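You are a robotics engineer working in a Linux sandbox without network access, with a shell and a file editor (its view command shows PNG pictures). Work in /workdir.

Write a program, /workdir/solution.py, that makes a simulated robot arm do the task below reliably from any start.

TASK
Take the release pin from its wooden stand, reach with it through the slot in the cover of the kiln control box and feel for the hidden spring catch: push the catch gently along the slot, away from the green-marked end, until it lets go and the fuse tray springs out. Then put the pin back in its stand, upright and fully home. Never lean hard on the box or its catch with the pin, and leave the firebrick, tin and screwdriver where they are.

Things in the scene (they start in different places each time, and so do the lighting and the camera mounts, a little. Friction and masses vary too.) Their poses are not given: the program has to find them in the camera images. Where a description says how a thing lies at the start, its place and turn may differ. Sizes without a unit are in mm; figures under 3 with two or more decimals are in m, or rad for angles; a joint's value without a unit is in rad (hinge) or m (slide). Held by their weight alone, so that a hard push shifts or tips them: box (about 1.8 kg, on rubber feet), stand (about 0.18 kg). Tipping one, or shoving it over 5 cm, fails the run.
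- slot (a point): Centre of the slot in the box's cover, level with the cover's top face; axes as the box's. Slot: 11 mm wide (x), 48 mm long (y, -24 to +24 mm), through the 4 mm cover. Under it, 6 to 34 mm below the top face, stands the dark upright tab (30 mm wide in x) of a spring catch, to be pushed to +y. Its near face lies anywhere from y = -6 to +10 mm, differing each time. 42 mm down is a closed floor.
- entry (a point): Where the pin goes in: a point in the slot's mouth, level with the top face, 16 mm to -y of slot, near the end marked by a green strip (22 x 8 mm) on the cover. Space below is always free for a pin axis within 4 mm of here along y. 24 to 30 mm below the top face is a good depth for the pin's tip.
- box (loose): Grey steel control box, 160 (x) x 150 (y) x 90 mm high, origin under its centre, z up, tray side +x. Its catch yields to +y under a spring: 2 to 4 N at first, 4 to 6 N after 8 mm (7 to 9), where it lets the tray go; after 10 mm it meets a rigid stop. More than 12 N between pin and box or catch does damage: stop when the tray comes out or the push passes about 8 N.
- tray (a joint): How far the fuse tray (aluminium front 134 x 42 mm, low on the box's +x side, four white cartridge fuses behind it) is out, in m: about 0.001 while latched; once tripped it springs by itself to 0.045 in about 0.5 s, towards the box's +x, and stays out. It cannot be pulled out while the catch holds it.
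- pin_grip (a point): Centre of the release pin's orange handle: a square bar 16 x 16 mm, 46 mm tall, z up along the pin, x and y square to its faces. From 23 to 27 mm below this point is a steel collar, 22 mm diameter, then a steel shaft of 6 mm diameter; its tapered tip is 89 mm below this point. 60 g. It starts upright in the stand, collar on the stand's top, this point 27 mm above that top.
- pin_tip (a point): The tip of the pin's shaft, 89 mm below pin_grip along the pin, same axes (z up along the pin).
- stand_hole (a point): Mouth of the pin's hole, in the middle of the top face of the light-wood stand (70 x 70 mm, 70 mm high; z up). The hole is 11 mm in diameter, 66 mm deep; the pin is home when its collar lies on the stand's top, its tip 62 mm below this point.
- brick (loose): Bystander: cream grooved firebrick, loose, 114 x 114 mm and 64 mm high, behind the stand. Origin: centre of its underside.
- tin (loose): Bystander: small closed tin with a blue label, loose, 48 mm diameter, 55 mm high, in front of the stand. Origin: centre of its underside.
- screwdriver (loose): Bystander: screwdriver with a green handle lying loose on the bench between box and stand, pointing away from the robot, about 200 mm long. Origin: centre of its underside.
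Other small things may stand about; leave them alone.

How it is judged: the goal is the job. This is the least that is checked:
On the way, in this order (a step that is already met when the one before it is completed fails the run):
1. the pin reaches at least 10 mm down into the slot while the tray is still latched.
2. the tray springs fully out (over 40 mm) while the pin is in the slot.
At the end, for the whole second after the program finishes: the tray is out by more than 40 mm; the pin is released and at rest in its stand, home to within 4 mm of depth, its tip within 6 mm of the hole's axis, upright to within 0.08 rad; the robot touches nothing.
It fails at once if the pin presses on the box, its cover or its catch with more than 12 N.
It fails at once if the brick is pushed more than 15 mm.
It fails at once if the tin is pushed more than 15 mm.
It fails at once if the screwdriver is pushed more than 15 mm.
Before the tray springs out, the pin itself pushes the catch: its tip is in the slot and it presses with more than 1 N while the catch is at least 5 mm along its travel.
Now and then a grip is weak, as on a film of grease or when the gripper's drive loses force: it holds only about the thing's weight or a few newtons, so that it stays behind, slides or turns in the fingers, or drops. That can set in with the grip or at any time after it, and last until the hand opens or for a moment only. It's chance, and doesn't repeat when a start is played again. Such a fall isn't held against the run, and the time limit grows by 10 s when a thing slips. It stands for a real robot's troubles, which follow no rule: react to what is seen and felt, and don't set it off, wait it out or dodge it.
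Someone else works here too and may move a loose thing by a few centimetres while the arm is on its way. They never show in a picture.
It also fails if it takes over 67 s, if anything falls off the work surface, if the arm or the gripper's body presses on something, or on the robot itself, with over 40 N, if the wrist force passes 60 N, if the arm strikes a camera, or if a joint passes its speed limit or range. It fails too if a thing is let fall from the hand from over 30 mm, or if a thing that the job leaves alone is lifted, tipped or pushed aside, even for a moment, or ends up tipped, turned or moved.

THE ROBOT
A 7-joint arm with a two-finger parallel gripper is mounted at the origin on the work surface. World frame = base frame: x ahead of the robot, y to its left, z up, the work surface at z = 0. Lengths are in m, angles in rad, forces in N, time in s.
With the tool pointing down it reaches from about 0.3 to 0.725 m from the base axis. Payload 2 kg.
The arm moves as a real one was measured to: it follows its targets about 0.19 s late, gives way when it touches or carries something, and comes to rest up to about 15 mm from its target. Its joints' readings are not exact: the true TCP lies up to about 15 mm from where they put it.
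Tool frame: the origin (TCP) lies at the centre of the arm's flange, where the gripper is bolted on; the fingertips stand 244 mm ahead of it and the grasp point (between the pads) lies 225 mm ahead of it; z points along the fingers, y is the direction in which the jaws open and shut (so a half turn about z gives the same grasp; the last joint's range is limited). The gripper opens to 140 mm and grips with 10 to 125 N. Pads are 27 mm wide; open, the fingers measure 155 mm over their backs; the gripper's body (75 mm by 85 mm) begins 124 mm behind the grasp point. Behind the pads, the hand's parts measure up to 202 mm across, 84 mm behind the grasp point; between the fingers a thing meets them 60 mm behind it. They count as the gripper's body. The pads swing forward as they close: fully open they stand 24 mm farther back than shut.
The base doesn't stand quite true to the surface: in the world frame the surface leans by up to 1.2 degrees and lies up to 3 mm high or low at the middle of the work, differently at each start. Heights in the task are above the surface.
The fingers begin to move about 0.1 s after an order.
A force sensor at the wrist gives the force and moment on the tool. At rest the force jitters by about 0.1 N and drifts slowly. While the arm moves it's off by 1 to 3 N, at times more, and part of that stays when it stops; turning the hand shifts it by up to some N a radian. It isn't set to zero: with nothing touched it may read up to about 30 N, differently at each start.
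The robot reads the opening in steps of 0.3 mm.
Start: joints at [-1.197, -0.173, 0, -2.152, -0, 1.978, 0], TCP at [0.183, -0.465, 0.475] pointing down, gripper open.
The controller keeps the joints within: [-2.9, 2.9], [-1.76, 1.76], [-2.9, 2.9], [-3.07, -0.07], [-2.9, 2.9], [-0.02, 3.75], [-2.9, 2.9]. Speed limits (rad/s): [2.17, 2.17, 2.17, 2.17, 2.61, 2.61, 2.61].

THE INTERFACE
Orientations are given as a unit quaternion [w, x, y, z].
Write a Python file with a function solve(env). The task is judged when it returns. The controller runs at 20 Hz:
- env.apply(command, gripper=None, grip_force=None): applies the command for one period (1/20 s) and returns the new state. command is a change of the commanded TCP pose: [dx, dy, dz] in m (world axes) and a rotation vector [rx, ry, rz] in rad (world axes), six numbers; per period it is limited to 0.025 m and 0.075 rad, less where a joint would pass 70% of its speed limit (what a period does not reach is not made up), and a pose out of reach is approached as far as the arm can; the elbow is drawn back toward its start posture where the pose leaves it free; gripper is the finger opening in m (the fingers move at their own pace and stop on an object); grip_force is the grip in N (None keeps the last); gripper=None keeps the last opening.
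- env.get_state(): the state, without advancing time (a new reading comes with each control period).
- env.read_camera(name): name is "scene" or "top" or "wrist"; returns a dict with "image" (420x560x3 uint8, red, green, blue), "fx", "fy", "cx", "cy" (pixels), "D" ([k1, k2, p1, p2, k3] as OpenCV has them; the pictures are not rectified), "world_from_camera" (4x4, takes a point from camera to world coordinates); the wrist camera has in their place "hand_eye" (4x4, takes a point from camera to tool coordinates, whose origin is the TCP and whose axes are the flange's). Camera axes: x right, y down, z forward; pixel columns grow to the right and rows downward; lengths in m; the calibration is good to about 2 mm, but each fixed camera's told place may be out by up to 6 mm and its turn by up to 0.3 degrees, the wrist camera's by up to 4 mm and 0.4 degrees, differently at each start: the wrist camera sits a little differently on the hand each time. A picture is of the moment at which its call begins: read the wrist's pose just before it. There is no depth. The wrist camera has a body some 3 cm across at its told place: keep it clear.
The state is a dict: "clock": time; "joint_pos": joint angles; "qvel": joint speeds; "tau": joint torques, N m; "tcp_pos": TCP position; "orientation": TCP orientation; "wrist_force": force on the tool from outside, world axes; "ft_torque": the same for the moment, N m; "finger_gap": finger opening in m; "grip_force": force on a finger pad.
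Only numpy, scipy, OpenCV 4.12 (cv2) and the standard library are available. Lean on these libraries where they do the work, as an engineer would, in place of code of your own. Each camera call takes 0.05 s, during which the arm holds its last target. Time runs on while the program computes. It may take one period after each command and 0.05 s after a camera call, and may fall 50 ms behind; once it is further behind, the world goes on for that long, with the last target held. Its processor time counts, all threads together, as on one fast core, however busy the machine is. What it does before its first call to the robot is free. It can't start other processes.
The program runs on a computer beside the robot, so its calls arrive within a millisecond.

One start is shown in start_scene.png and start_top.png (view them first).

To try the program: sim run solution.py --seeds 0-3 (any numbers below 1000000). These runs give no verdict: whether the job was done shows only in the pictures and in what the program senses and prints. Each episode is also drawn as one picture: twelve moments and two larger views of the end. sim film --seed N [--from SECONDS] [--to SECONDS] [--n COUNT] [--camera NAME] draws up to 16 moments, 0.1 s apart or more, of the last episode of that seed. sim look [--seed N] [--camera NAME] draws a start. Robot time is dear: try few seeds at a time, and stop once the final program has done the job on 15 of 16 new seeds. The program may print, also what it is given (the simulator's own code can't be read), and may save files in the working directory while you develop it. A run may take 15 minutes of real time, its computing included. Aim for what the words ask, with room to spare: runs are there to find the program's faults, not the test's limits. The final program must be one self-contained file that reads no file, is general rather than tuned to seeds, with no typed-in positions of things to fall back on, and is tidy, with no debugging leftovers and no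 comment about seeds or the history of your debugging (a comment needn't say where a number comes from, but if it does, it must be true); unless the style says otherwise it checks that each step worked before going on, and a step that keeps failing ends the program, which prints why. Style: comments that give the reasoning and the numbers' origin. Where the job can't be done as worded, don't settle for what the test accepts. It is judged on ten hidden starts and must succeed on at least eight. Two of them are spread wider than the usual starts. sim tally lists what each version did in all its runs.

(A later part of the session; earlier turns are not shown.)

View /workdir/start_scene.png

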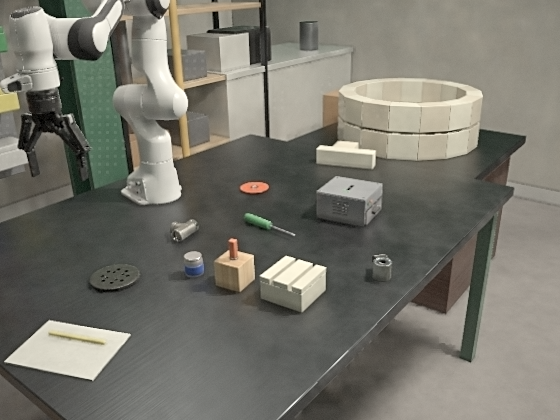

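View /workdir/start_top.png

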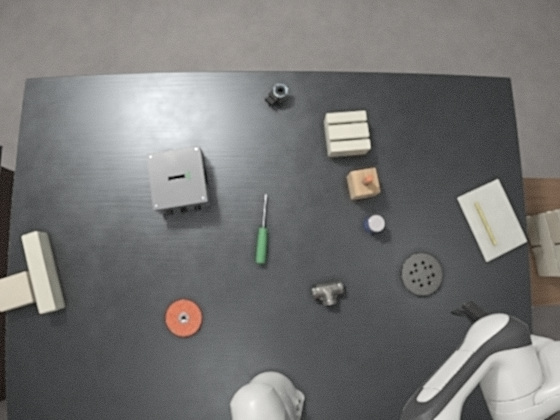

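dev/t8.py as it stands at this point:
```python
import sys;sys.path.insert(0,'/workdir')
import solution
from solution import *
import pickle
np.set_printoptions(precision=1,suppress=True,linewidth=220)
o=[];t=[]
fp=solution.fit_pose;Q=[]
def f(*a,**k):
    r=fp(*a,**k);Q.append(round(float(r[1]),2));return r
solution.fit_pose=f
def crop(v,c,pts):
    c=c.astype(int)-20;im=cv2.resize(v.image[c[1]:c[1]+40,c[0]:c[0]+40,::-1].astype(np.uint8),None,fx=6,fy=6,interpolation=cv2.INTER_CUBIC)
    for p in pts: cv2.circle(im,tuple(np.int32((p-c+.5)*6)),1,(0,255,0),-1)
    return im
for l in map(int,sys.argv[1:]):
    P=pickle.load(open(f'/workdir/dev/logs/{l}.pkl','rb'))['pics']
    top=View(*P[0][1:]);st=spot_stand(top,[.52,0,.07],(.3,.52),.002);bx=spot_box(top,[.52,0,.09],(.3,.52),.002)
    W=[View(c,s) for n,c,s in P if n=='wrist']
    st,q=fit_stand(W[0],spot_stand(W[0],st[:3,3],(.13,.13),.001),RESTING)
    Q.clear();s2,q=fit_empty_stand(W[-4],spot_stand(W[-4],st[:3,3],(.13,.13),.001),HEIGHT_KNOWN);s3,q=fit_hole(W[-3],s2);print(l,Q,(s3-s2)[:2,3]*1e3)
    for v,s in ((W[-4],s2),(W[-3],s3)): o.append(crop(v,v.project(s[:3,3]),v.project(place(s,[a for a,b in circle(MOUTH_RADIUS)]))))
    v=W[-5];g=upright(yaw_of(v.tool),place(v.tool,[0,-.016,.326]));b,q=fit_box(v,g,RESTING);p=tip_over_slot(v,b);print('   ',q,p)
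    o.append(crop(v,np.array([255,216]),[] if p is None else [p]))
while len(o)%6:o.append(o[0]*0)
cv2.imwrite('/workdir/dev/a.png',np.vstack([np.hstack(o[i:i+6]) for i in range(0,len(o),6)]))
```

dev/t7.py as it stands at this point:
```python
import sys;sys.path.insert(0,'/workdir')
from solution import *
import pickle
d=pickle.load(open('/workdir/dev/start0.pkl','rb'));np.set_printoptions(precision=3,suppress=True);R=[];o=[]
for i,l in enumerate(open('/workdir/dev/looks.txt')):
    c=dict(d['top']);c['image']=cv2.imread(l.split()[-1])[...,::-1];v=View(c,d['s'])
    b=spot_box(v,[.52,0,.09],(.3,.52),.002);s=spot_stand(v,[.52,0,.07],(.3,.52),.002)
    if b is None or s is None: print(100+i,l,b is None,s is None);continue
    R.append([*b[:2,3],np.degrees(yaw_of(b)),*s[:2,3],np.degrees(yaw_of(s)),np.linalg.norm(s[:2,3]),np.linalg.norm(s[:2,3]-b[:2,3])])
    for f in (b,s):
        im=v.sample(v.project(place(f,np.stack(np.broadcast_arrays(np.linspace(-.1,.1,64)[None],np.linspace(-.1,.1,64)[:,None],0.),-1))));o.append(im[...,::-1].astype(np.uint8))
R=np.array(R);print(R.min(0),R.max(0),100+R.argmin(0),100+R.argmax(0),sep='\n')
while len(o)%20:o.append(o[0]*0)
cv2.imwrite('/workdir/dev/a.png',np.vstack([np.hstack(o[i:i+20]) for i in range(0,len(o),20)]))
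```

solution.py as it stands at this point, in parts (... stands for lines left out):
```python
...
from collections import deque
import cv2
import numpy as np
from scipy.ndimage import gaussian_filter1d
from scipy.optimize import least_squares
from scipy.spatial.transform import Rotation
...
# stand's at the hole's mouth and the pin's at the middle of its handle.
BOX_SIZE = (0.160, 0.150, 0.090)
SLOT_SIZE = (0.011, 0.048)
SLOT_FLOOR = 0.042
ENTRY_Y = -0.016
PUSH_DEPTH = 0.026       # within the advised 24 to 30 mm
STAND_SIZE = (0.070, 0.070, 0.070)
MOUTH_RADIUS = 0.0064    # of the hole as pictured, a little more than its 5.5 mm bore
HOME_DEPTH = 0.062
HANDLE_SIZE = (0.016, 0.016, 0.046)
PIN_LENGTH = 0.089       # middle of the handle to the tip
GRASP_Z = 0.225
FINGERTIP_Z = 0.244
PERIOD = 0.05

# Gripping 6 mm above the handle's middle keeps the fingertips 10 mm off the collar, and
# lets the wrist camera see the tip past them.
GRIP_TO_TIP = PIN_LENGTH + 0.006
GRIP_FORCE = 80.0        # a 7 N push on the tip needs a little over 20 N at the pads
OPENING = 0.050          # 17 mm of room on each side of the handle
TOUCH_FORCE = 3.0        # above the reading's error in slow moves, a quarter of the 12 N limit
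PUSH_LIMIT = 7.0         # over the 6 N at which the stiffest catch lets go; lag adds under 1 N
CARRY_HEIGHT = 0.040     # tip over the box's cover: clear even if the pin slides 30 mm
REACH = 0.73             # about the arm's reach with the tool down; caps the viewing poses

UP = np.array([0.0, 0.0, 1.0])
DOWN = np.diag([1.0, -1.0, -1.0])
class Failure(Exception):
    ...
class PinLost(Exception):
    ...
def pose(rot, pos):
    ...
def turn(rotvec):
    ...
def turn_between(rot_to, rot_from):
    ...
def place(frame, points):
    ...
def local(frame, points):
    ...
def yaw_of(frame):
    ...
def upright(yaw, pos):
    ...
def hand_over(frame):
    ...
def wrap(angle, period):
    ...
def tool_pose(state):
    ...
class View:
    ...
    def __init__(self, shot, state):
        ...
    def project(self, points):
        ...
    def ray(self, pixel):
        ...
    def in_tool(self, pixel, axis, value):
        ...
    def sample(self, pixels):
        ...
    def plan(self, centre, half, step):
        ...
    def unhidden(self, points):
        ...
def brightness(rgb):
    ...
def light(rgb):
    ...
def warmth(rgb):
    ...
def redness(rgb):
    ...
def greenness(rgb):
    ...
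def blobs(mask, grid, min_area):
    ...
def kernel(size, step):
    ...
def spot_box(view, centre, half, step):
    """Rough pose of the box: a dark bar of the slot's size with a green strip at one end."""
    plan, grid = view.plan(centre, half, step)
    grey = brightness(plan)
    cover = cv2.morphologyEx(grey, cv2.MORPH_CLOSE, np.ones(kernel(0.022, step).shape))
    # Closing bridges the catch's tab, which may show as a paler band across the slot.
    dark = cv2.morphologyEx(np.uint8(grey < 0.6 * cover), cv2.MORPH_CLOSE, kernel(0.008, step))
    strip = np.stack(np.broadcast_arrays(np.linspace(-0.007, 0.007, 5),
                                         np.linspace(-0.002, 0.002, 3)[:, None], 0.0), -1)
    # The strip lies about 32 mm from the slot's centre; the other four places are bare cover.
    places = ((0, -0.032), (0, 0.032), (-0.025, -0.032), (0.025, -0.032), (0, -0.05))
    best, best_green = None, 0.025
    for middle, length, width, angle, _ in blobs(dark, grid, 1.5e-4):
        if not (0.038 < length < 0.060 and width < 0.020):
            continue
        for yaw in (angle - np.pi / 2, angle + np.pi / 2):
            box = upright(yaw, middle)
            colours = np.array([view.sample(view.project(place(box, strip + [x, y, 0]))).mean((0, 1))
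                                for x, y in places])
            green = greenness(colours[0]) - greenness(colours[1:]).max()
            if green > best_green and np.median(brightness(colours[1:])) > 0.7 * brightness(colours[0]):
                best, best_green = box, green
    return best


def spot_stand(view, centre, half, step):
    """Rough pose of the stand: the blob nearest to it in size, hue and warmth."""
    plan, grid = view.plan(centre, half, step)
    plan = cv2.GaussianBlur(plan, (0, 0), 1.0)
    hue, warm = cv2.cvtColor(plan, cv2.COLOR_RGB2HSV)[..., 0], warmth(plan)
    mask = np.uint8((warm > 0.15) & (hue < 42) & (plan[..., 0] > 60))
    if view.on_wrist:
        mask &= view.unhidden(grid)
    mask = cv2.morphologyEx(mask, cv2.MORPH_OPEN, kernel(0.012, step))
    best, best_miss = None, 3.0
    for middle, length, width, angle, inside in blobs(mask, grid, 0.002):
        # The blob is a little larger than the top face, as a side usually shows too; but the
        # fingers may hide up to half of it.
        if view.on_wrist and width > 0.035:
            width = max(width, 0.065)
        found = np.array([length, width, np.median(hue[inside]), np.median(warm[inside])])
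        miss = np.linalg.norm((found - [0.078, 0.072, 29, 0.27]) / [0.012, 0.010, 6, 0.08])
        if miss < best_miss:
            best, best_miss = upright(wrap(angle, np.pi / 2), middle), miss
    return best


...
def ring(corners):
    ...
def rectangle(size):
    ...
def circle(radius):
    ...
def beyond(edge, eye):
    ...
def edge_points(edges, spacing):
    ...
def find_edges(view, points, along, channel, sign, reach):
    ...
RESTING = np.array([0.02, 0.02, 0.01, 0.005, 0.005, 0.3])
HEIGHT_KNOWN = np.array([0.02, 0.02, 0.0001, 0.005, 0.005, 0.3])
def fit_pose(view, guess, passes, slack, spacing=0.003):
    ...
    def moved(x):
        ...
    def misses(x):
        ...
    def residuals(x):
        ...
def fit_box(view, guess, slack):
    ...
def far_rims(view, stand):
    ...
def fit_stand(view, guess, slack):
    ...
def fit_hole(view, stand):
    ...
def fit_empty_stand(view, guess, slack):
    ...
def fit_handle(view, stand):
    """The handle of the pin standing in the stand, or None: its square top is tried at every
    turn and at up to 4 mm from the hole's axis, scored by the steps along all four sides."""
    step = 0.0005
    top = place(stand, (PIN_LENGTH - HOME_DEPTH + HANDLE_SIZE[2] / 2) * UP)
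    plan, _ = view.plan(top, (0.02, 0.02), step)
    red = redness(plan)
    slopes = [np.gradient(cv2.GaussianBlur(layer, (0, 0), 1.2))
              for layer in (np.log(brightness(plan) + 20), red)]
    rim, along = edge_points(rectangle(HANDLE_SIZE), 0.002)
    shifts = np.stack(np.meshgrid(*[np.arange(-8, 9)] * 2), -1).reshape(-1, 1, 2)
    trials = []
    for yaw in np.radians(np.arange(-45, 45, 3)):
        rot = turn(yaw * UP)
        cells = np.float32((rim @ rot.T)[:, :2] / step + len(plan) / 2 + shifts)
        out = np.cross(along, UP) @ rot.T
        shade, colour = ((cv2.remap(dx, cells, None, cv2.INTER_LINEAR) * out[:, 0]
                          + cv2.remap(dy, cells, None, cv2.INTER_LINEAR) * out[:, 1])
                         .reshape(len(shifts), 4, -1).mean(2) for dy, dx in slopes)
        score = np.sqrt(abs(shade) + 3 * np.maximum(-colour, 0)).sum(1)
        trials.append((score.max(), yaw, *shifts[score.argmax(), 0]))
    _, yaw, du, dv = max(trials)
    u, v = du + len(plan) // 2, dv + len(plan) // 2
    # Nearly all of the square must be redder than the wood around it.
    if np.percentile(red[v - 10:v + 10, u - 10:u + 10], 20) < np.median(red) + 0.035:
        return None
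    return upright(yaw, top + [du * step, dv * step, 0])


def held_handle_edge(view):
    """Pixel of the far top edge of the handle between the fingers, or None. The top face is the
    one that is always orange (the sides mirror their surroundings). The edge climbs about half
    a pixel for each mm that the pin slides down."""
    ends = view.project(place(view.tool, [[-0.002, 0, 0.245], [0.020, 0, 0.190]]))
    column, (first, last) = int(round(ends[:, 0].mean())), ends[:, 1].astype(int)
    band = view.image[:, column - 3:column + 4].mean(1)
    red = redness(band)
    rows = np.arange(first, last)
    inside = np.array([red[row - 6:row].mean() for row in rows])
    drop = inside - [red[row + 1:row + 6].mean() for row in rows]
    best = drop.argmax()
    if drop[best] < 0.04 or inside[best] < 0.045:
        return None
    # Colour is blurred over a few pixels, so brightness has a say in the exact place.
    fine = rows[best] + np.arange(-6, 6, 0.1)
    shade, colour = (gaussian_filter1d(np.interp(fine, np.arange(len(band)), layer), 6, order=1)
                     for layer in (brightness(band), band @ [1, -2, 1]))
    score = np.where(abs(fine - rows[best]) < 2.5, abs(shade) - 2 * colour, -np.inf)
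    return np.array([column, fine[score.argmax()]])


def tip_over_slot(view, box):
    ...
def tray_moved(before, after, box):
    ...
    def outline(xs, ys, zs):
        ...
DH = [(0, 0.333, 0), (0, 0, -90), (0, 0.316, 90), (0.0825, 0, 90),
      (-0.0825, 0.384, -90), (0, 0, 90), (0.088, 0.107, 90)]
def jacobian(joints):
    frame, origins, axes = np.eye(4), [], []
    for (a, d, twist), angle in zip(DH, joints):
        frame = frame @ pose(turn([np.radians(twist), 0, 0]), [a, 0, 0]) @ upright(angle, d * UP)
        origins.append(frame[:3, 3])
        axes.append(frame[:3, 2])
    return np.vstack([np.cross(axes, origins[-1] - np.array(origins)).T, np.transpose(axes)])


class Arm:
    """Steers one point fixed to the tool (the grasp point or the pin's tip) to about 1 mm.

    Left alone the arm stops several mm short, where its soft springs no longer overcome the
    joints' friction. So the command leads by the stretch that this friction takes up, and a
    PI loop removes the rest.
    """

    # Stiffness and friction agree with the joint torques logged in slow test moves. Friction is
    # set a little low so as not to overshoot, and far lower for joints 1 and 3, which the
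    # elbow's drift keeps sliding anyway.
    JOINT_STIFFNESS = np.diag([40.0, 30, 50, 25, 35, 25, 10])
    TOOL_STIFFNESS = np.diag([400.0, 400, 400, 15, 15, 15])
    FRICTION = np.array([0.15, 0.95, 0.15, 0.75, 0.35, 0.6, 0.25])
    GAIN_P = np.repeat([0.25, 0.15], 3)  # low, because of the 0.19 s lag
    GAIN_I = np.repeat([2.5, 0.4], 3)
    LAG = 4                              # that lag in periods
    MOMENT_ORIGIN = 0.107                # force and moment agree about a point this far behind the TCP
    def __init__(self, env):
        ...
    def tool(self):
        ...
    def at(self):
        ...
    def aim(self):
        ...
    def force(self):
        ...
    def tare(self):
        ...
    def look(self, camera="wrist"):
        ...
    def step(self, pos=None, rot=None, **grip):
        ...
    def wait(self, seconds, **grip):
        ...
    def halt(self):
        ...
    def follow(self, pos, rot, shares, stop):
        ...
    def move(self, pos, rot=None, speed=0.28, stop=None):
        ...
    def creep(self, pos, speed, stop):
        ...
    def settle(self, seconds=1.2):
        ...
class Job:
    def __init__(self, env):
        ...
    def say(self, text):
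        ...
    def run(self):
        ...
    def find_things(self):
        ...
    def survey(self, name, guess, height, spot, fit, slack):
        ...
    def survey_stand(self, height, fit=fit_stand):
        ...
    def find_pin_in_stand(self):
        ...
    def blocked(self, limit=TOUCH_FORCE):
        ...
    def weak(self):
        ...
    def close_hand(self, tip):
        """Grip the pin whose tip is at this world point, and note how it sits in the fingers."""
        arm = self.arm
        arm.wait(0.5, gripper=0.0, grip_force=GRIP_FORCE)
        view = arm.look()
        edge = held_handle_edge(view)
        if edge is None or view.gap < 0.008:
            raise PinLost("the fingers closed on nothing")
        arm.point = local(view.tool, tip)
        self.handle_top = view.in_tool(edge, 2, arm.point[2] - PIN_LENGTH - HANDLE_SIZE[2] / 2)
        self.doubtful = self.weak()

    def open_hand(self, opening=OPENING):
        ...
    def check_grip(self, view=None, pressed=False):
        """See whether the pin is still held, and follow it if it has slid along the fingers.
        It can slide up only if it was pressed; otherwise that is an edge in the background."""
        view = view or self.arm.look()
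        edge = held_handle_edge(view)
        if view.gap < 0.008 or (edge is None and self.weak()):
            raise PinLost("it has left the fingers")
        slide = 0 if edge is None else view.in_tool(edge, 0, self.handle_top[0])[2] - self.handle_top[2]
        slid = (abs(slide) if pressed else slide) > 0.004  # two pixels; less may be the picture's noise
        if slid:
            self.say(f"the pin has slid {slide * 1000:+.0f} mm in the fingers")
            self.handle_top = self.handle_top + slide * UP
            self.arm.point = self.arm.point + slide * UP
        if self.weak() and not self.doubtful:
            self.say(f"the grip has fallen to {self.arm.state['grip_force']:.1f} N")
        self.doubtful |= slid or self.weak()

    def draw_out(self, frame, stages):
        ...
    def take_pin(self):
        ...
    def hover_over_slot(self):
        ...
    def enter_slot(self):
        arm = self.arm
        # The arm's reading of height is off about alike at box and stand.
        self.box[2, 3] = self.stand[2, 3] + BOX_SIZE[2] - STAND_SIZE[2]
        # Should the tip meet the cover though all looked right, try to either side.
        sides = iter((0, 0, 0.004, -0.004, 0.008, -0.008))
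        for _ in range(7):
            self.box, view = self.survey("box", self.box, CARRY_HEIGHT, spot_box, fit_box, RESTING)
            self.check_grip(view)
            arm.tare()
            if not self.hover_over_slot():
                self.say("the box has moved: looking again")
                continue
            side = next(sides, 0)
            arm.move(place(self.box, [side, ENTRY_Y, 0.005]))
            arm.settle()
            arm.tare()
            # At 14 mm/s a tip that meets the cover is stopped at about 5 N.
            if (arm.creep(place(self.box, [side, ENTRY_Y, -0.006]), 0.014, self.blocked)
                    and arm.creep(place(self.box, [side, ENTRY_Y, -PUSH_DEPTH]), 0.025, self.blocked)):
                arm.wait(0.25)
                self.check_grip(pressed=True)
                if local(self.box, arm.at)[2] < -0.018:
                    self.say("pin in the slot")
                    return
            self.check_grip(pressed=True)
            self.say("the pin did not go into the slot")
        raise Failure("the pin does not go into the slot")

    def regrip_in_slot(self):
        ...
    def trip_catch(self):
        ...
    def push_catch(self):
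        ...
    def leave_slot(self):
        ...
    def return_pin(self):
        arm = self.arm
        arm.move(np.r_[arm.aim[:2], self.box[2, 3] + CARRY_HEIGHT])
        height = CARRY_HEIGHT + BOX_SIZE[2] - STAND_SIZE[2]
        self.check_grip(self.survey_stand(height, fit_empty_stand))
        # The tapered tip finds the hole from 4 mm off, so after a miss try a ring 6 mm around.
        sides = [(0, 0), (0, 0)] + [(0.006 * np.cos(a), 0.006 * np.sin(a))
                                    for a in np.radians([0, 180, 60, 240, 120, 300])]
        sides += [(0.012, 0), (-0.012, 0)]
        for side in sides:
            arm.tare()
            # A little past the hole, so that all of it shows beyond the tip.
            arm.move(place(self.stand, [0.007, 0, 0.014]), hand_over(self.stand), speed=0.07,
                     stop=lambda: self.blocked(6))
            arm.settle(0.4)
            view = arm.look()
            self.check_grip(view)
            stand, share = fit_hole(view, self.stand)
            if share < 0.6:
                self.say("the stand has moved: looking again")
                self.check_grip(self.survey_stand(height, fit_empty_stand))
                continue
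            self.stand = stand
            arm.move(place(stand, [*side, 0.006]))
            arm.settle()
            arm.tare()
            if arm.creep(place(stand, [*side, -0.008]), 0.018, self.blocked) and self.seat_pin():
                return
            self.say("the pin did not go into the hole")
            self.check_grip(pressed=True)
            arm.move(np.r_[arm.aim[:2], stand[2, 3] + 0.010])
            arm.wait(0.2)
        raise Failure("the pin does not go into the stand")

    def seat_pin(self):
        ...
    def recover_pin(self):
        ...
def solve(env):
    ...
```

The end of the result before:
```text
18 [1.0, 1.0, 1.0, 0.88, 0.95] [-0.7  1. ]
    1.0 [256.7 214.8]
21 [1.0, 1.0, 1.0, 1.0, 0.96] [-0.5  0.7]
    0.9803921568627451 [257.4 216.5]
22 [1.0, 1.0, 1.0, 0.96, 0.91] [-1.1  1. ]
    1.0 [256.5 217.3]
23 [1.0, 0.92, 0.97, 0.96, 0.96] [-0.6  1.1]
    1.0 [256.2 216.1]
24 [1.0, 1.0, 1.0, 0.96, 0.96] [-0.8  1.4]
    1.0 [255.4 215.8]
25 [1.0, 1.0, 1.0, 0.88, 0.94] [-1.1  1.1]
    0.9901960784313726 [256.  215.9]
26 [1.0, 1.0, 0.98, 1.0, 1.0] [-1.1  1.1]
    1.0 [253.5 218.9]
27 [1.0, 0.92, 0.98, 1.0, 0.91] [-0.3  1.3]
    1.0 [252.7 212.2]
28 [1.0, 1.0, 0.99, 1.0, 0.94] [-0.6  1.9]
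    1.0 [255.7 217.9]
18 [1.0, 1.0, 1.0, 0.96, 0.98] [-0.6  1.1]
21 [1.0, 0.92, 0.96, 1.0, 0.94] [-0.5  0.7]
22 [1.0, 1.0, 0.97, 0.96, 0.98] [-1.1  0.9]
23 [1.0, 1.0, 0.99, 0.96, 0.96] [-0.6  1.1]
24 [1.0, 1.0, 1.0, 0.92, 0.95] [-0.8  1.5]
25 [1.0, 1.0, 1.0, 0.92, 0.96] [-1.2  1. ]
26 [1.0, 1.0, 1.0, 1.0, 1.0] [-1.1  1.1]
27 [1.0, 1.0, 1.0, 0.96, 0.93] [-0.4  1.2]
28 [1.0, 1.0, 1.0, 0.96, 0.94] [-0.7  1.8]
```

```bash
cd /workdir; python3 - <<'E'
s=open('solution.py').read()
s=s.replace("MOUTH_RADIUS = 0.0064    #","MOUTH_RADIUS = 0.0063    #")
a=s.index("        for _ in range(7):\n            self.box, view");b=s.index("            side = next(sides, 0)")
s=s[:a]+'''        in_place = False
        for _ in range(7):
            if not in_place:
                self.box, view = self.survey("box", self.box, CARRY_HEIGHT, spot_box, fit_box, RESTING)
                self.check_grip(view)
            arm.tare()
            in_place = self.hover_over_slot()
            if not in_place:
                self.say("the box is not where it was: looking again")
                continue
'''+s[b:]
s=s.replace('''            self.say("the pin did not go into the slot")
''','''            self.say("the pin did not go into the slot")
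            arm.move(np.r_[arm.aim[:2], self.box[2, 3] + 0.010])
            arm.wait(0.4)
''')
s=s.replace("the stand has moved: looking again","the stand is not where it was: looking again")
s=s.replace('''        edge = held_handle_edge(view)
        if edge is None or view.gap < 0.008:
            raise PinLost("the fingers closed on nothing")
        arm.point = local(view.tool, tip)
        self.handle_top = view.in_tool(edge, 2, arm.point[2] - PIN_LENGTH - HANDLE_SIZE[2] / 2)
        self.doubtful = self.weak()
''','''        if view.gap < EMPTY_GAP:
            raise PinLost("the fingers closed on nothing")
        arm.point = local(view.tool, tip)
        self.handle_top = arm.point + [HANDLE_SIZE[0] / 2, 0, -PIN_LENGTH - HANDLE_SIZE[2] / 2]
        edge = held_handle_edge(view)
        if edge is not None:
            self.handle_top = view.in_tool(edge, 2, self.handle_top[2])
        self.doubtful = self.weak()
''').replace("view.gap < 0.008","view.gap < EMPTY_GAP").replace("TOUCH_FORCE = 3.0 ","EMPTY_GAP = 0.008        # the held handle reads about 13 mm, as the fingers flex\nTOUCH_FORCE = 3.0 ")
open('solution.py','w').write(s)
E
cat > dev/t9.py <<'E'
import sys;sys.path.insert(0,'/workdir')
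src=open('/workdir/solution.py').read().replace("    # Nearly all of the square","    M.append(np.percentile(red[v - 10:v + 10, u - 10:u + 10], 20)-np.median(red))\n    # Nearly").replace("    if drop[best] < 0.04","    N.append(min(drop[best],inside[best]))\n    if drop[best] < 0.04").replace("        if miss < best_miss:","        S.append(miss)\n        if miss < best_miss:").replace("            if green > best_green","            G.append(green)\n            if green > best_green")
M=[];N=[];S=[];G=[];exec(src)
import pickle
for l in range(8,int(sys.argv[1])):
    P=pickle.load(open(f'/workdir/dev/logs/{l}.pkl','rb'))['pics'];M.clear();N.clear()
    top=View(*P[0][1:]);st=spot_stand(top,[.52,0,.07],(.3,.52),.002)
    W=[View(c,s) for n,c,s in P if n=='wrist'];S.clear()
    st,q=fit_stand(W[0],spot_stand(W[0],st[:3,3],(.13,.13),.001),RESTING)
    for v in W[:3]: fit_handle(v,st)
    for v in W:
        if .008<v.gap<.02: held_handle_edge(v)
    print(l,round(min(S),1),round(q,2),np.round(M,2),round(min(N),2))
S2=[];G2=[];d=pickle.load(open('/workdir/dev/start0.pkl','rb'))
for l in open('/workdir/dev/looks.txt'):
    c=dict(d['top']);c['image']=cv2.imread(l.split()[-1])[...,::-1];v=View(c,d['s']);S.clear();G.clear()
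    spot_box(v,[.52,0,.09],(.3,.52),.002);spot_stand(v,[.52,0,.07],(.3,.52),.002);S2.append(sorted(S+[9])[:2]);G2.append(sorted(G)[-2:])
S2=np.array(S2);G2=np.array(G2);print(S2[:,0].max(),S2[:,1].min(),G2[:,1].min(),G2[:,0].max())
E
python3 dev/t9.py 29; sed -n '/^class Job/,$p' solution.py
```

```text
8 0.8 1.0 [0.16 0.17 0.17] 0.12
9 0.5 1.0 [0.12 0.12 0.1 ] 0.06
10 0.6 1.0 [0.12 0.12 0.12] 0.11
11 0.3 1.0 [0.13 0.13 0.12] 0.09
12 0.6 0.96 [0.13 0.12 0.12] 0.01
13 0.6 1.0 [0.17 0.18 0.18] 0.14
14 0.6 1.0 [0.17 0.17 0.16] 0.13
15 0.6 1.0 [0.12 0.11 0.09] 0.08
16 0.5 1.0 [0.13 0.13 0.12] 0.05
17 1.0 1.0 [0.16 0.16 0.14] 0.03
18 1.0 1.0 [0.16 0.16 0.14] 0.08
19 0.6 1.0 [0.12 0.11 0.09] 0.1
20 0.6 1.0 [0.17 0.17 0.16] 0.13
21 0.6 1.0 [0.16 0.17 0.17] 0.13
22 0.8 1.0 [0.17 0.17 0.17] 0.15
23 0.7 1.0 [0.15 0.15 0.15] 0.11
24 0.5 1.0 [0.14 0.14 0.15] 0.11
25 0.5 1.0 [0.14 0.14 0.14] 0.09
26 0.6 1.0 [0.16 0.14 0.15] 0.06
27 0.6 1.0 [0.17 0.18 0.18] 0.12
28 0.8 1.0 [0.16 0.17 0.17] 0.12
2.620184164838866 3.420834352706858 0.07034994 0.0034390995
class Job:
    def __init__(self, env):
        self.arm = Arm(env)
        self.box = self.stand = None
        self.stand_slack = RESTING
        self.latched = None      # scene picture from before the first push
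        self.tray_out = False
        self.pushes = 0          # those made with a sound grip
        self.handle_top = None   # the held handle's far top edge, in tool coordinates
        self.doubtful = False    # the grip has been weak or has slid since it was taken

    def say(self, text):
        print(f"{self.arm.state['clock']:5.1f} s  {text}")

    def run(self):
        self.find_things()
        in_slot = False
        for _ in range(4):
            try:
                if not in_slot and not self.tray_out:
                    self.take_pin()
                    self.enter_slot()
                    in_slot = True
                if in_slot:
                    self.trip_catch()
                    self.leave_slot()
                    self.return_pin()
                    self.find_pin_in_stand()
                break
            except PinLost as lost:
                self.say(f"pin lost: {lost}")
                in_slot = self.recover_pin()
        else:
            raise Failure("the pin was lost again and again")
        if not self.tray_out:
            raise Failure("the catch was pushed, but the tray was not seen to come out")
        self.say("done: the tray is out and the pin is back in its stand")

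    # ---- finding things

    def find_things(self):
        """Search all that the arm can reach, in the top camera."""
        for _ in range(5):
            view = self.arm.look("top")
            self.box, self.stand = (spot(view, [0.52, 0, size[2]], (0.3, 0.52), 0.002)
                                    for spot, size in ((spot_box, BOX_SIZE), (spot_stand, STAND_SIZE)))
            if self.box is not None and self.stand is not None:
                return
        raise Failure(f"the top camera does not show the {'box' if self.box is None else 'stand'}")

    def survey(self, name, guess, height, spot, fit, slack):
        """Find a thing afresh (it may have been moved) with the hand past it, which puts the
        camera over it and the fingers out of the way. Returns its pose and the picture."""
        arm = self.arm
        for rise in (0, 0, 0.04, 0.08, 0.04):
            over = place(guess, [0.055, 0, height + rise])
            over[:2] *= min(1, REACH / np.linalg.norm(over[:2]))
            if over[2] - arm.aim[2] > 0.025:
                arm.move(np.r_[arm.aim[:2], over[2]])
            arm.move(over, hand_over(guess))
            arm.wait(0.3)
            view = arm.look()
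            rough = spot(view, guess[:3, 3], (0.13, 0.13), 0.001)
            if rough is None:
                continue
            found, share = fit(view, rough, slack)
            # From far off the planned viewpoint, edges may be hidden or seen edge-on.
            off = local(guess, found[:3, 3])
            if share > 0.6 and off[0] < 0.02 and abs(off[1]) < 0.03:
                return found, view
            guess = upright(yaw_of(found if share > 0.6 else rough), np.r_[rough[:2, 3], guess[2, 3]])
        raise Failure(f"the wrist camera cannot make out the {name}")

    def survey_stand(self, height, fit=fit_stand):
        self.stand, view = self.survey("stand", self.stand, height, spot_stand, fit, self.stand_slack)
        self.stand_slack = HEIGHT_KNOWN
        return view

    def find_pin_in_stand(self):
        """Pose of the handle's top, seen with the fingertips 35 mm above it."""
        for _ in range(2):
            handle = fit_handle(self.survey_stand(0.105), self.stand)
            if handle is not None:
                return handle
        raise Failure("the pin is not in the stand; if it fell and lies flat, it cannot be set upright")

    # ---- minding the grip

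    def blocked(self, limit=TOUCH_FORCE):
        return np.linalg.norm(self.arm.force) > limit

    def weak(self):
        return self.arm.state["grip_force"] < GRIP_FORCE / 2

    def close_hand(self, tip):
        """Grip the pin whose tip is at this world point, and note how it sits in the fingers."""
        arm = self.arm
        arm.wait(0.5, gripper=0.0, grip_force=GRIP_FORCE)
        view = arm.look()
        if view.gap < EMPTY_GAP:
            raise PinLost("the fingers closed on nothing")
        arm.point = local(view.tool, tip)
        self.handle_top = arm.point + [HANDLE_SIZE[0] / 2, 0, -PIN_LENGTH - HANDLE_SIZE[2] / 2]
        edge = held_handle_edge(view)
        if edge is not None:
            self.handle_top = view.in_tool(edge, 2, self.handle_top[2])
        self.doubtful = self.weak()

    def open_hand(self, opening=OPENING):
        self.arm.point = GRASP_Z * UP
        self.arm.wait(0.4, gripper=opening)

    def check_grip(self, view=None, pressed=False):
        """See whether the pin is still held, and follow it if it has slid along the fingers.
        It can slide up only if it was pressed; otherwise that is an edge in the background."""
        view = view or self.arm.look()
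        edge = held_handle_edge(view)
        if view.gap < EMPTY_GAP or (edge is None and self.weak()):
            raise PinLost("it has left the fingers")
        slide = 0 if edge is None else view.in_tool(edge, 0, self.handle_top[0])[2] - self.handle_top[2]
        slid = (abs(slide) if pressed else slide) > 0.004  # two pixels; less may be the picture's noise
        if slid:
            self.say(f"the pin has slid {slide * 1000:+.0f} mm in the fingers")
            self.handle_top = self.handle_top + slide * UP
            self.arm.point = self.arm.point + slide * UP
        if self.weak() and not self.doubtful:
            self.say(f"the grip has fallen to {self.arm.state['grip_force']:.1f} N")
        self.doubtful |= slid or self.weak()

    def draw_out(self, frame, stages):
        """Lift the pin in stages while slot or hole would still catch it; False if the grip fails."""
        for height in stages:
            self.arm.move(np.r_[self.arm.aim[:2], frame[2, 3] + height], speed=0.08, stop=self.weak)
            self.check_grip()
            if self.doubtful:
                return False
        return True

    # ---- taking the pin

    def take_pin(self):
        arm = self.arm
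        grip_height = GRIP_TO_TIP - HOME_DEPTH
        arm.step(gripper=OPENING)
        for _ in range(5):
            handle = self.find_pin_in_stand()
            # Look again with the fingertips just over the handle, and once they are around it.
            arm.move(place(self.stand, 0.082 * UP), hand_over(handle))
            arm.wait(0.2)
            handle = fit_handle(arm.look(), self.stand)
            if handle is None:
                continue
            arm.tare()
            if not arm.move(np.r_[handle[:2, 3], self.stand[2, 3] + grip_height], speed=0.05,
                            stop=lambda: self.blocked(2 * TOUCH_FORCE)):
                continue
            arm.settle(0.5)
            if fit_handle(arm.look(), self.stand) is None:
                continue
            self.close_hand(place(self.stand, -HOME_DEPTH * UP))
            arm.point[1] = 0  # the jaws have centred it
            if not self.doubtful and self.draw_out(self.stand, (-0.040, -0.012)):
                self.say("pin taken")
                return
            self.say("the grip is not sound: setting the pin down to grip it again")
            if not self.seat_pin():
                raise Failure("the pin sticks in the stand's hole")
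        raise Failure("no sound grip on the pin")

    # ---- the catch

    def hover_over_slot(self):
        """Hold the tip 6 mm over the entry and measure box and tip in one picture. False if the
        box is not where it was."""
        arm = self.arm
        if not arm.move(place(self.box, [0, ENTRY_Y, 0.006]), hand_over(self.box), speed=0.06,
                        stop=lambda: self.blocked(4.5)):
            return False
        arm.settle(0.6)
        view = arm.look()
        self.check_grip(view)
        box, share = fit_box(view, self.box, RESTING)
        if share < 0.75 or np.linalg.norm(box[:3, 3] - self.box[:3, 3]) > 0.006:
            return False
        self.box = box
        tip = tip_over_slot(view, box)
        if tip is not None:
            arm.point = view.in_tool(tip, 2, arm.point[2])
        return True

    def enter_slot(self):
        arm = self.arm
        # The arm's reading of height is off about alike at box and stand.
        self.box[2, 3] = self.stand[2, 3] + BOX_SIZE[2] - STAND_SIZE[2]
        # Should the tip meet the cover though all looked right, try to either side.
        sides = iter((0, 0, 0.004, -0.004, 0.008, -0.008))
        in_place = False
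        for _ in range(7):
            if not in_place:
                self.box, view = self.survey("box", self.box, CARRY_HEIGHT, spot_box, fit_box, RESTING)
                self.check_grip(view)
            arm.tare()
            in_place = self.hover_over_slot()
            if not in_place:
                self.say("the box is not where it was: looking again")
                continue
            side = next(sides, 0)
            arm.move(place(self.box, [side, ENTRY_Y, 0.005]))
            arm.settle()
            arm.tare()
            # At 14 mm/s a tip that meets the cover is stopped at about 5 N.
            if (arm.creep(place(self.box, [side, ENTRY_Y, -0.006]), 0.014, self.blocked)
                    and arm.creep(place(self.box, [side, ENTRY_Y, -PUSH_DEPTH]), 0.025, self.blocked)):
                arm.wait(0.25)
                self.check_grip(pressed=True)
                if local(self.box, arm.at)[2] < -0.018:
                    self.say("pin in the slot")
                    return
            self.check_grip(pressed=True)
            self.say("the pin did not go into the slot")
            arm.move(np.r_[arm.aim[:2], self.box[2, 3] + 0.010])
            arm.wait(0.4)
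        raise Failure("the pin does not go into the slot")

    def regrip_in_slot(self):
        """Stand the pin on the floor under the slot, open just enough to let go while the pads
        still keep it from toppling, and grip it again at the proper height."""
        arm = self.arm
        self.say("gripping the pin again in the slot")
        for _ in range(3):
            floor = np.r_[arm.aim[:2], self.box[2, 3] - SLOT_FLOOR]
            # A pin that has slid meets the floor early; the hand goes the rest of the way open.
            goal = floor + (GRASP_Z + GRIP_TO_TIP - arm.point[2]) * UP
            arm.tare()
            arm.creep(goal, 0.018, self.blocked)
            arm.wait(0.2)
            arm.wait(0.3, gripper=0.026)
            arm.move(goal)
            arm.settle(0.4)
            self.close_hand(floor)
            if not self.doubtful and self.draw_out(self.box, (-PUSH_DEPTH,)):
                arm.settle(0.4)
                return
        raise Failure("no sound grip on the pin in the slot")

    def trip_catch(self):
        """Push until the tray is seen to be out, but no more than twice with a sound grip."""
        arm = self.arm
        for _ in range(4):
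            if self.tray_out or self.pushes == 2:
                return
            self.check_grip()
            if self.doubtful:
                self.regrip_in_slot()
            self.latched = self.latched or arm.look("scene")
            self.pushes += self.push_catch()
            # Back at the entry the arm's shadow is as it was, so only the tray can have changed.
            self.tray_out = tray_moved(self.latched, arm.look("scene"), self.box)
            self.say("the tray is out" if self.tray_out else "the tray has not moved")

    def push_catch(self):
        """Push along the slot until the tray moves or the force limit is met, then go back to
        the entry. False if the push was broken off for a failing grip."""
        arm = self.arm
        across, along = self.box[:3, 0], self.box[:3, 1]
        start, unloaded = arm.aim, arm.integral.copy()
        arm.tare()
        recent, push, peak = None, 0.0, 0.0
        # The farthest catch is at its stop with the pin's axis at y = 17 mm; the slot ends at 21.
        for count in range(240):
            if push > PUSH_LIMIT or self.weak() or local(self.box, arm.at)[1] > 0.023:
                break
            speed = 0.012 if peak < 1.0 else 0.005  # the catch starts to yield at 2 N or more
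            # Give way to the slot's sides, so that rubbing is not taken for the catch.
            side = arm.force @ across
            give = 0.002 * (side - np.clip(side, -0.8, 0.8))
            arm.step(arm.aim + (speed * along + give * across) * PERIOD)
            push = -arm.force @ along
            peak = max(peak, push)
            if peak > 1.0 and count % 4 == 0:
                # A second push trusts force alone, in case the first was stopped by a false sight.
                earlier, recent = recent, arm.look("scene")
                if earlier and not self.pushes and tray_moved(earlier, recent, self.box):
                    break
        sound = not self.weak()
        self.say(f"pushed with up to {peak:.1f} N")
        arm.halt()
        arm.wait(0.2)
        arm.integral = unloaded
        # This takes over a second: time enough for the tray's 0.5 s.
        arm.move(arm.aim + along * (along @ (start - arm.aim) + 0.002), speed=0.03)
        arm.wait(0.3)
        return sound

    def leave_slot(self):
        for _ in range(3):
            self.check_grip()
            if self.doubtful:
                self.regrip_in_slot()
            if self.draw_out(self.box, (-0.018, -0.008)):
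                break
        # The push may have shifted the pin in the fingers: measure its tip once more.
        self.hover_over_slot()

    # ---- putting the pin back

    def return_pin(self):
        arm = self.arm
        arm.move(np.r_[arm.aim[:2], self.box[2, 3] + CARRY_HEIGHT])
        height = CARRY_HEIGHT + BOX_SIZE[2] - STAND_SIZE[2]
        self.check_grip(self.survey_stand(height, fit_empty_stand))
        # The tapered tip finds the hole from 4 mm off, so after a miss try a ring 6 mm around.
        sides = [(0, 0), (0, 0)] + [(0.006 * np.cos(a), 0.006 * np.sin(a))
                                    for a in np.radians([0, 180, 60, 240, 120, 300])]
        sides += [(0.012, 0), (-0.012, 0)]
        for side in sides:
            arm.tare()
            # A little past the hole, so that all of it shows beyond the tip.
            arm.move(place(self.stand, [0.007, 0, 0.014]), hand_over(self.stand), speed=0.07,
                     stop=lambda: self.blocked(6))
            arm.settle(0.4)
            view = arm.look()
            self.check_grip(view)
            stand, share = fit_hole(view, self.stand)
            if share < 0.6:
                self.say("the stand is not where it was: looking again")
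                self.check_grip(self.survey_stand(height, fit_empty_stand))
                continue
            self.stand = stand
            arm.move(place(stand, [*side, 0.006]))
            arm.settle()
            arm.tare()
            if arm.creep(place(stand, [*side, -0.008]), 0.018, self.blocked) and self.seat_pin():
                return
            self.say("the pin did not go into the hole")
            self.check_grip(pressed=True)
            arm.move(np.r_[arm.aim[:2], stand[2, 3] + 0.010])
            arm.wait(0.2)
        raise Failure("the pin does not go into the stand")

    def seat_pin(self):
        """Lower the pin, its tip in the hole, until the collar rests on the stand, and let go.
        False, with the pin still held, if it stops well short."""
        arm = self.arm
        home = np.r_[arm.aim[:2], self.stand[2, 3] - HOME_DEPTH]
        if arm.aim[2] < home[2] + 0.008 or arm.creep(home + 0.008 * UP, 0.045, lambda: self.blocked(5)):
            arm.creep(home - 0.004 * UP, 0.015, self.blocked)
        arm.halt()
        self.check_grip(pressed=True)
        short = arm.at[2] - home[2]
        # From this little way up the pin drops home by itself.
        if short > 0.020:
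            return False
        self.open_hand()
        arm.move(np.r_[arm.aim[:2], self.stand[2, 3] + 0.085])
        return True

    def recover_pin(self):
        """Look for a lost pin where it can have stayed upright. True if it was in the slot and is
        held again, False if it is in the stand."""
        arm = self.arm
        self.open_hand()
        entry = place(self.box, [0, ENTRY_Y, 0])
        if np.linalg.norm((arm.aim - entry)[:2]) < 0.02:
            # Standing in the slot it can lean only along it, so wide-open jaws sweep it upright.
            arm.move(entry + 0.11 * UP, hand_over(self.box))
            arm.wait(0.6, gripper=0.14)
            arm.tare()
            floor = entry - SLOT_FLOOR * UP
            if arm.move(floor + GRIP_TO_TIP * UP, speed=0.04, stop=lambda: self.blocked(2 * TOUCH_FORCE)):
                arm.settle()
                for gap in np.arange(0.135, 0.025, -0.005):
                    arm.step(gripper=gap)
                try:
                    self.close_hand(floor)
                    self.draw_out(self.box, (-PUSH_DEPTH,))
                    return True
                except PinLost:
                    self.open_hand()
        arm.move(np.r_[arm.aim[:2], self.box[2, 3] + 0.11])
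        self.find_pin_in_stand()
        return False


def solve(env):
    job = Job(env)
    try:
        job.run()
    except Failure as failure:
        job.say(f"gave up: {failure}")
```

```bash
cd /workdir; python3 - <<'E'
s=open('solution.py').read()
s=s.replace("best, best_miss = None, 3.0","best, best_miss = None, 4.0")
s=s.replace("(edge is None and self.weak())",'(edge is None and self.arm.state["grip_force"] < 1.0)')
s=s.replace("def open_hand(self, opening=OPENING):","def open_hand(self):").replace("gripper=opening","gripper=OPENING")
s=s.replace("# This takes over a second: time enough for the tray's 0.5 s.","# With the pauses, the way back outlasts the 0.5 s that the tray needs.")
s=s.replace("# At 14 mm/s a tip that meets the cover is stopped at about 5 N.","# Slowly past the cover, so that a tip that meets it is stopped well short of 12 N.")
s=s.replace("""    # Stiffness and friction agree with the joint torques logged in slow test moves. Friction is
    # set a little low so as not to overshoot, and far lower for joints 1 and 3, which the
    # elbow's drift keeps sliding anyway.""","""    # Stiffness and friction come from a model that reproduces logged test moves. Friction is
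    # set a little low so as not to overshoot, and far lower for joints 1 and 3, which the
    # elbow's drift keeps sliding anyway.""")
s=s.replace("needs a little over 20 N","needs about 20 N")
s=s.replace("# The tapered tip finds the hole from 4 mm off, so after a miss try a ring 6 mm around.","# The hole forgives 2.5 mm and the taper a little more, so after a miss try 5 mm around.").replace("(0.006 * np.cos(a), 0.006 * np.sin(a))","(0.005 * np.cos(a), 0.005 * np.sin(a))").replace("[(0.012, 0), (-0.012, 0)]","[(0.010, 0), (-0.010, 0)]  # a pin that turns between the pads swings along x")
s=s.replace("if it fell and lies flat, it cannot be set upright","this program cannot stand up a pin that lies flat")
open('solution.py','w').write(s)
from solution import *
import pickle
o=[]
for l in (12,17,16,9):
    for n,c,st in pickle.load(open(f'dev/logs/{l}.pkl','rb'))['pics']:
        if n=='wrist' and .008<st['finger_gap']<.02:
            v=View(c,st);e=held_handle_edge(v)
            if l==12: print(round(st['clock'],1),e,end=';')
            if e is None: o.append(cv2.resize(c['image'][210:290,215:275,::-1],None,fx=5,fy=5,interpolation=cv2.INTER_CUBIC));print(l,st['clock'])
cv2.imwrite('dev/a.png',np.hstack(o[:5]))
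E
```

View /workdir/dev/a.png

```text
6.2 [247. 262.];6.7 [247. 262.];7.3 [247.  262.4];9.4 [247.  262.4];11.3 [247.  262.4];13.0 [247.  262.6];15.1 [247.  262.4];17.4 [247.  262.4];17.5 [247.  262.4];23.3 [247.  262.4];23.8 [247.  262.1];25.0 [247.  262.4];27.1 None;12 27.05
28.6 [247.  267.5];31.8 [247. 262.];17 21.7
```

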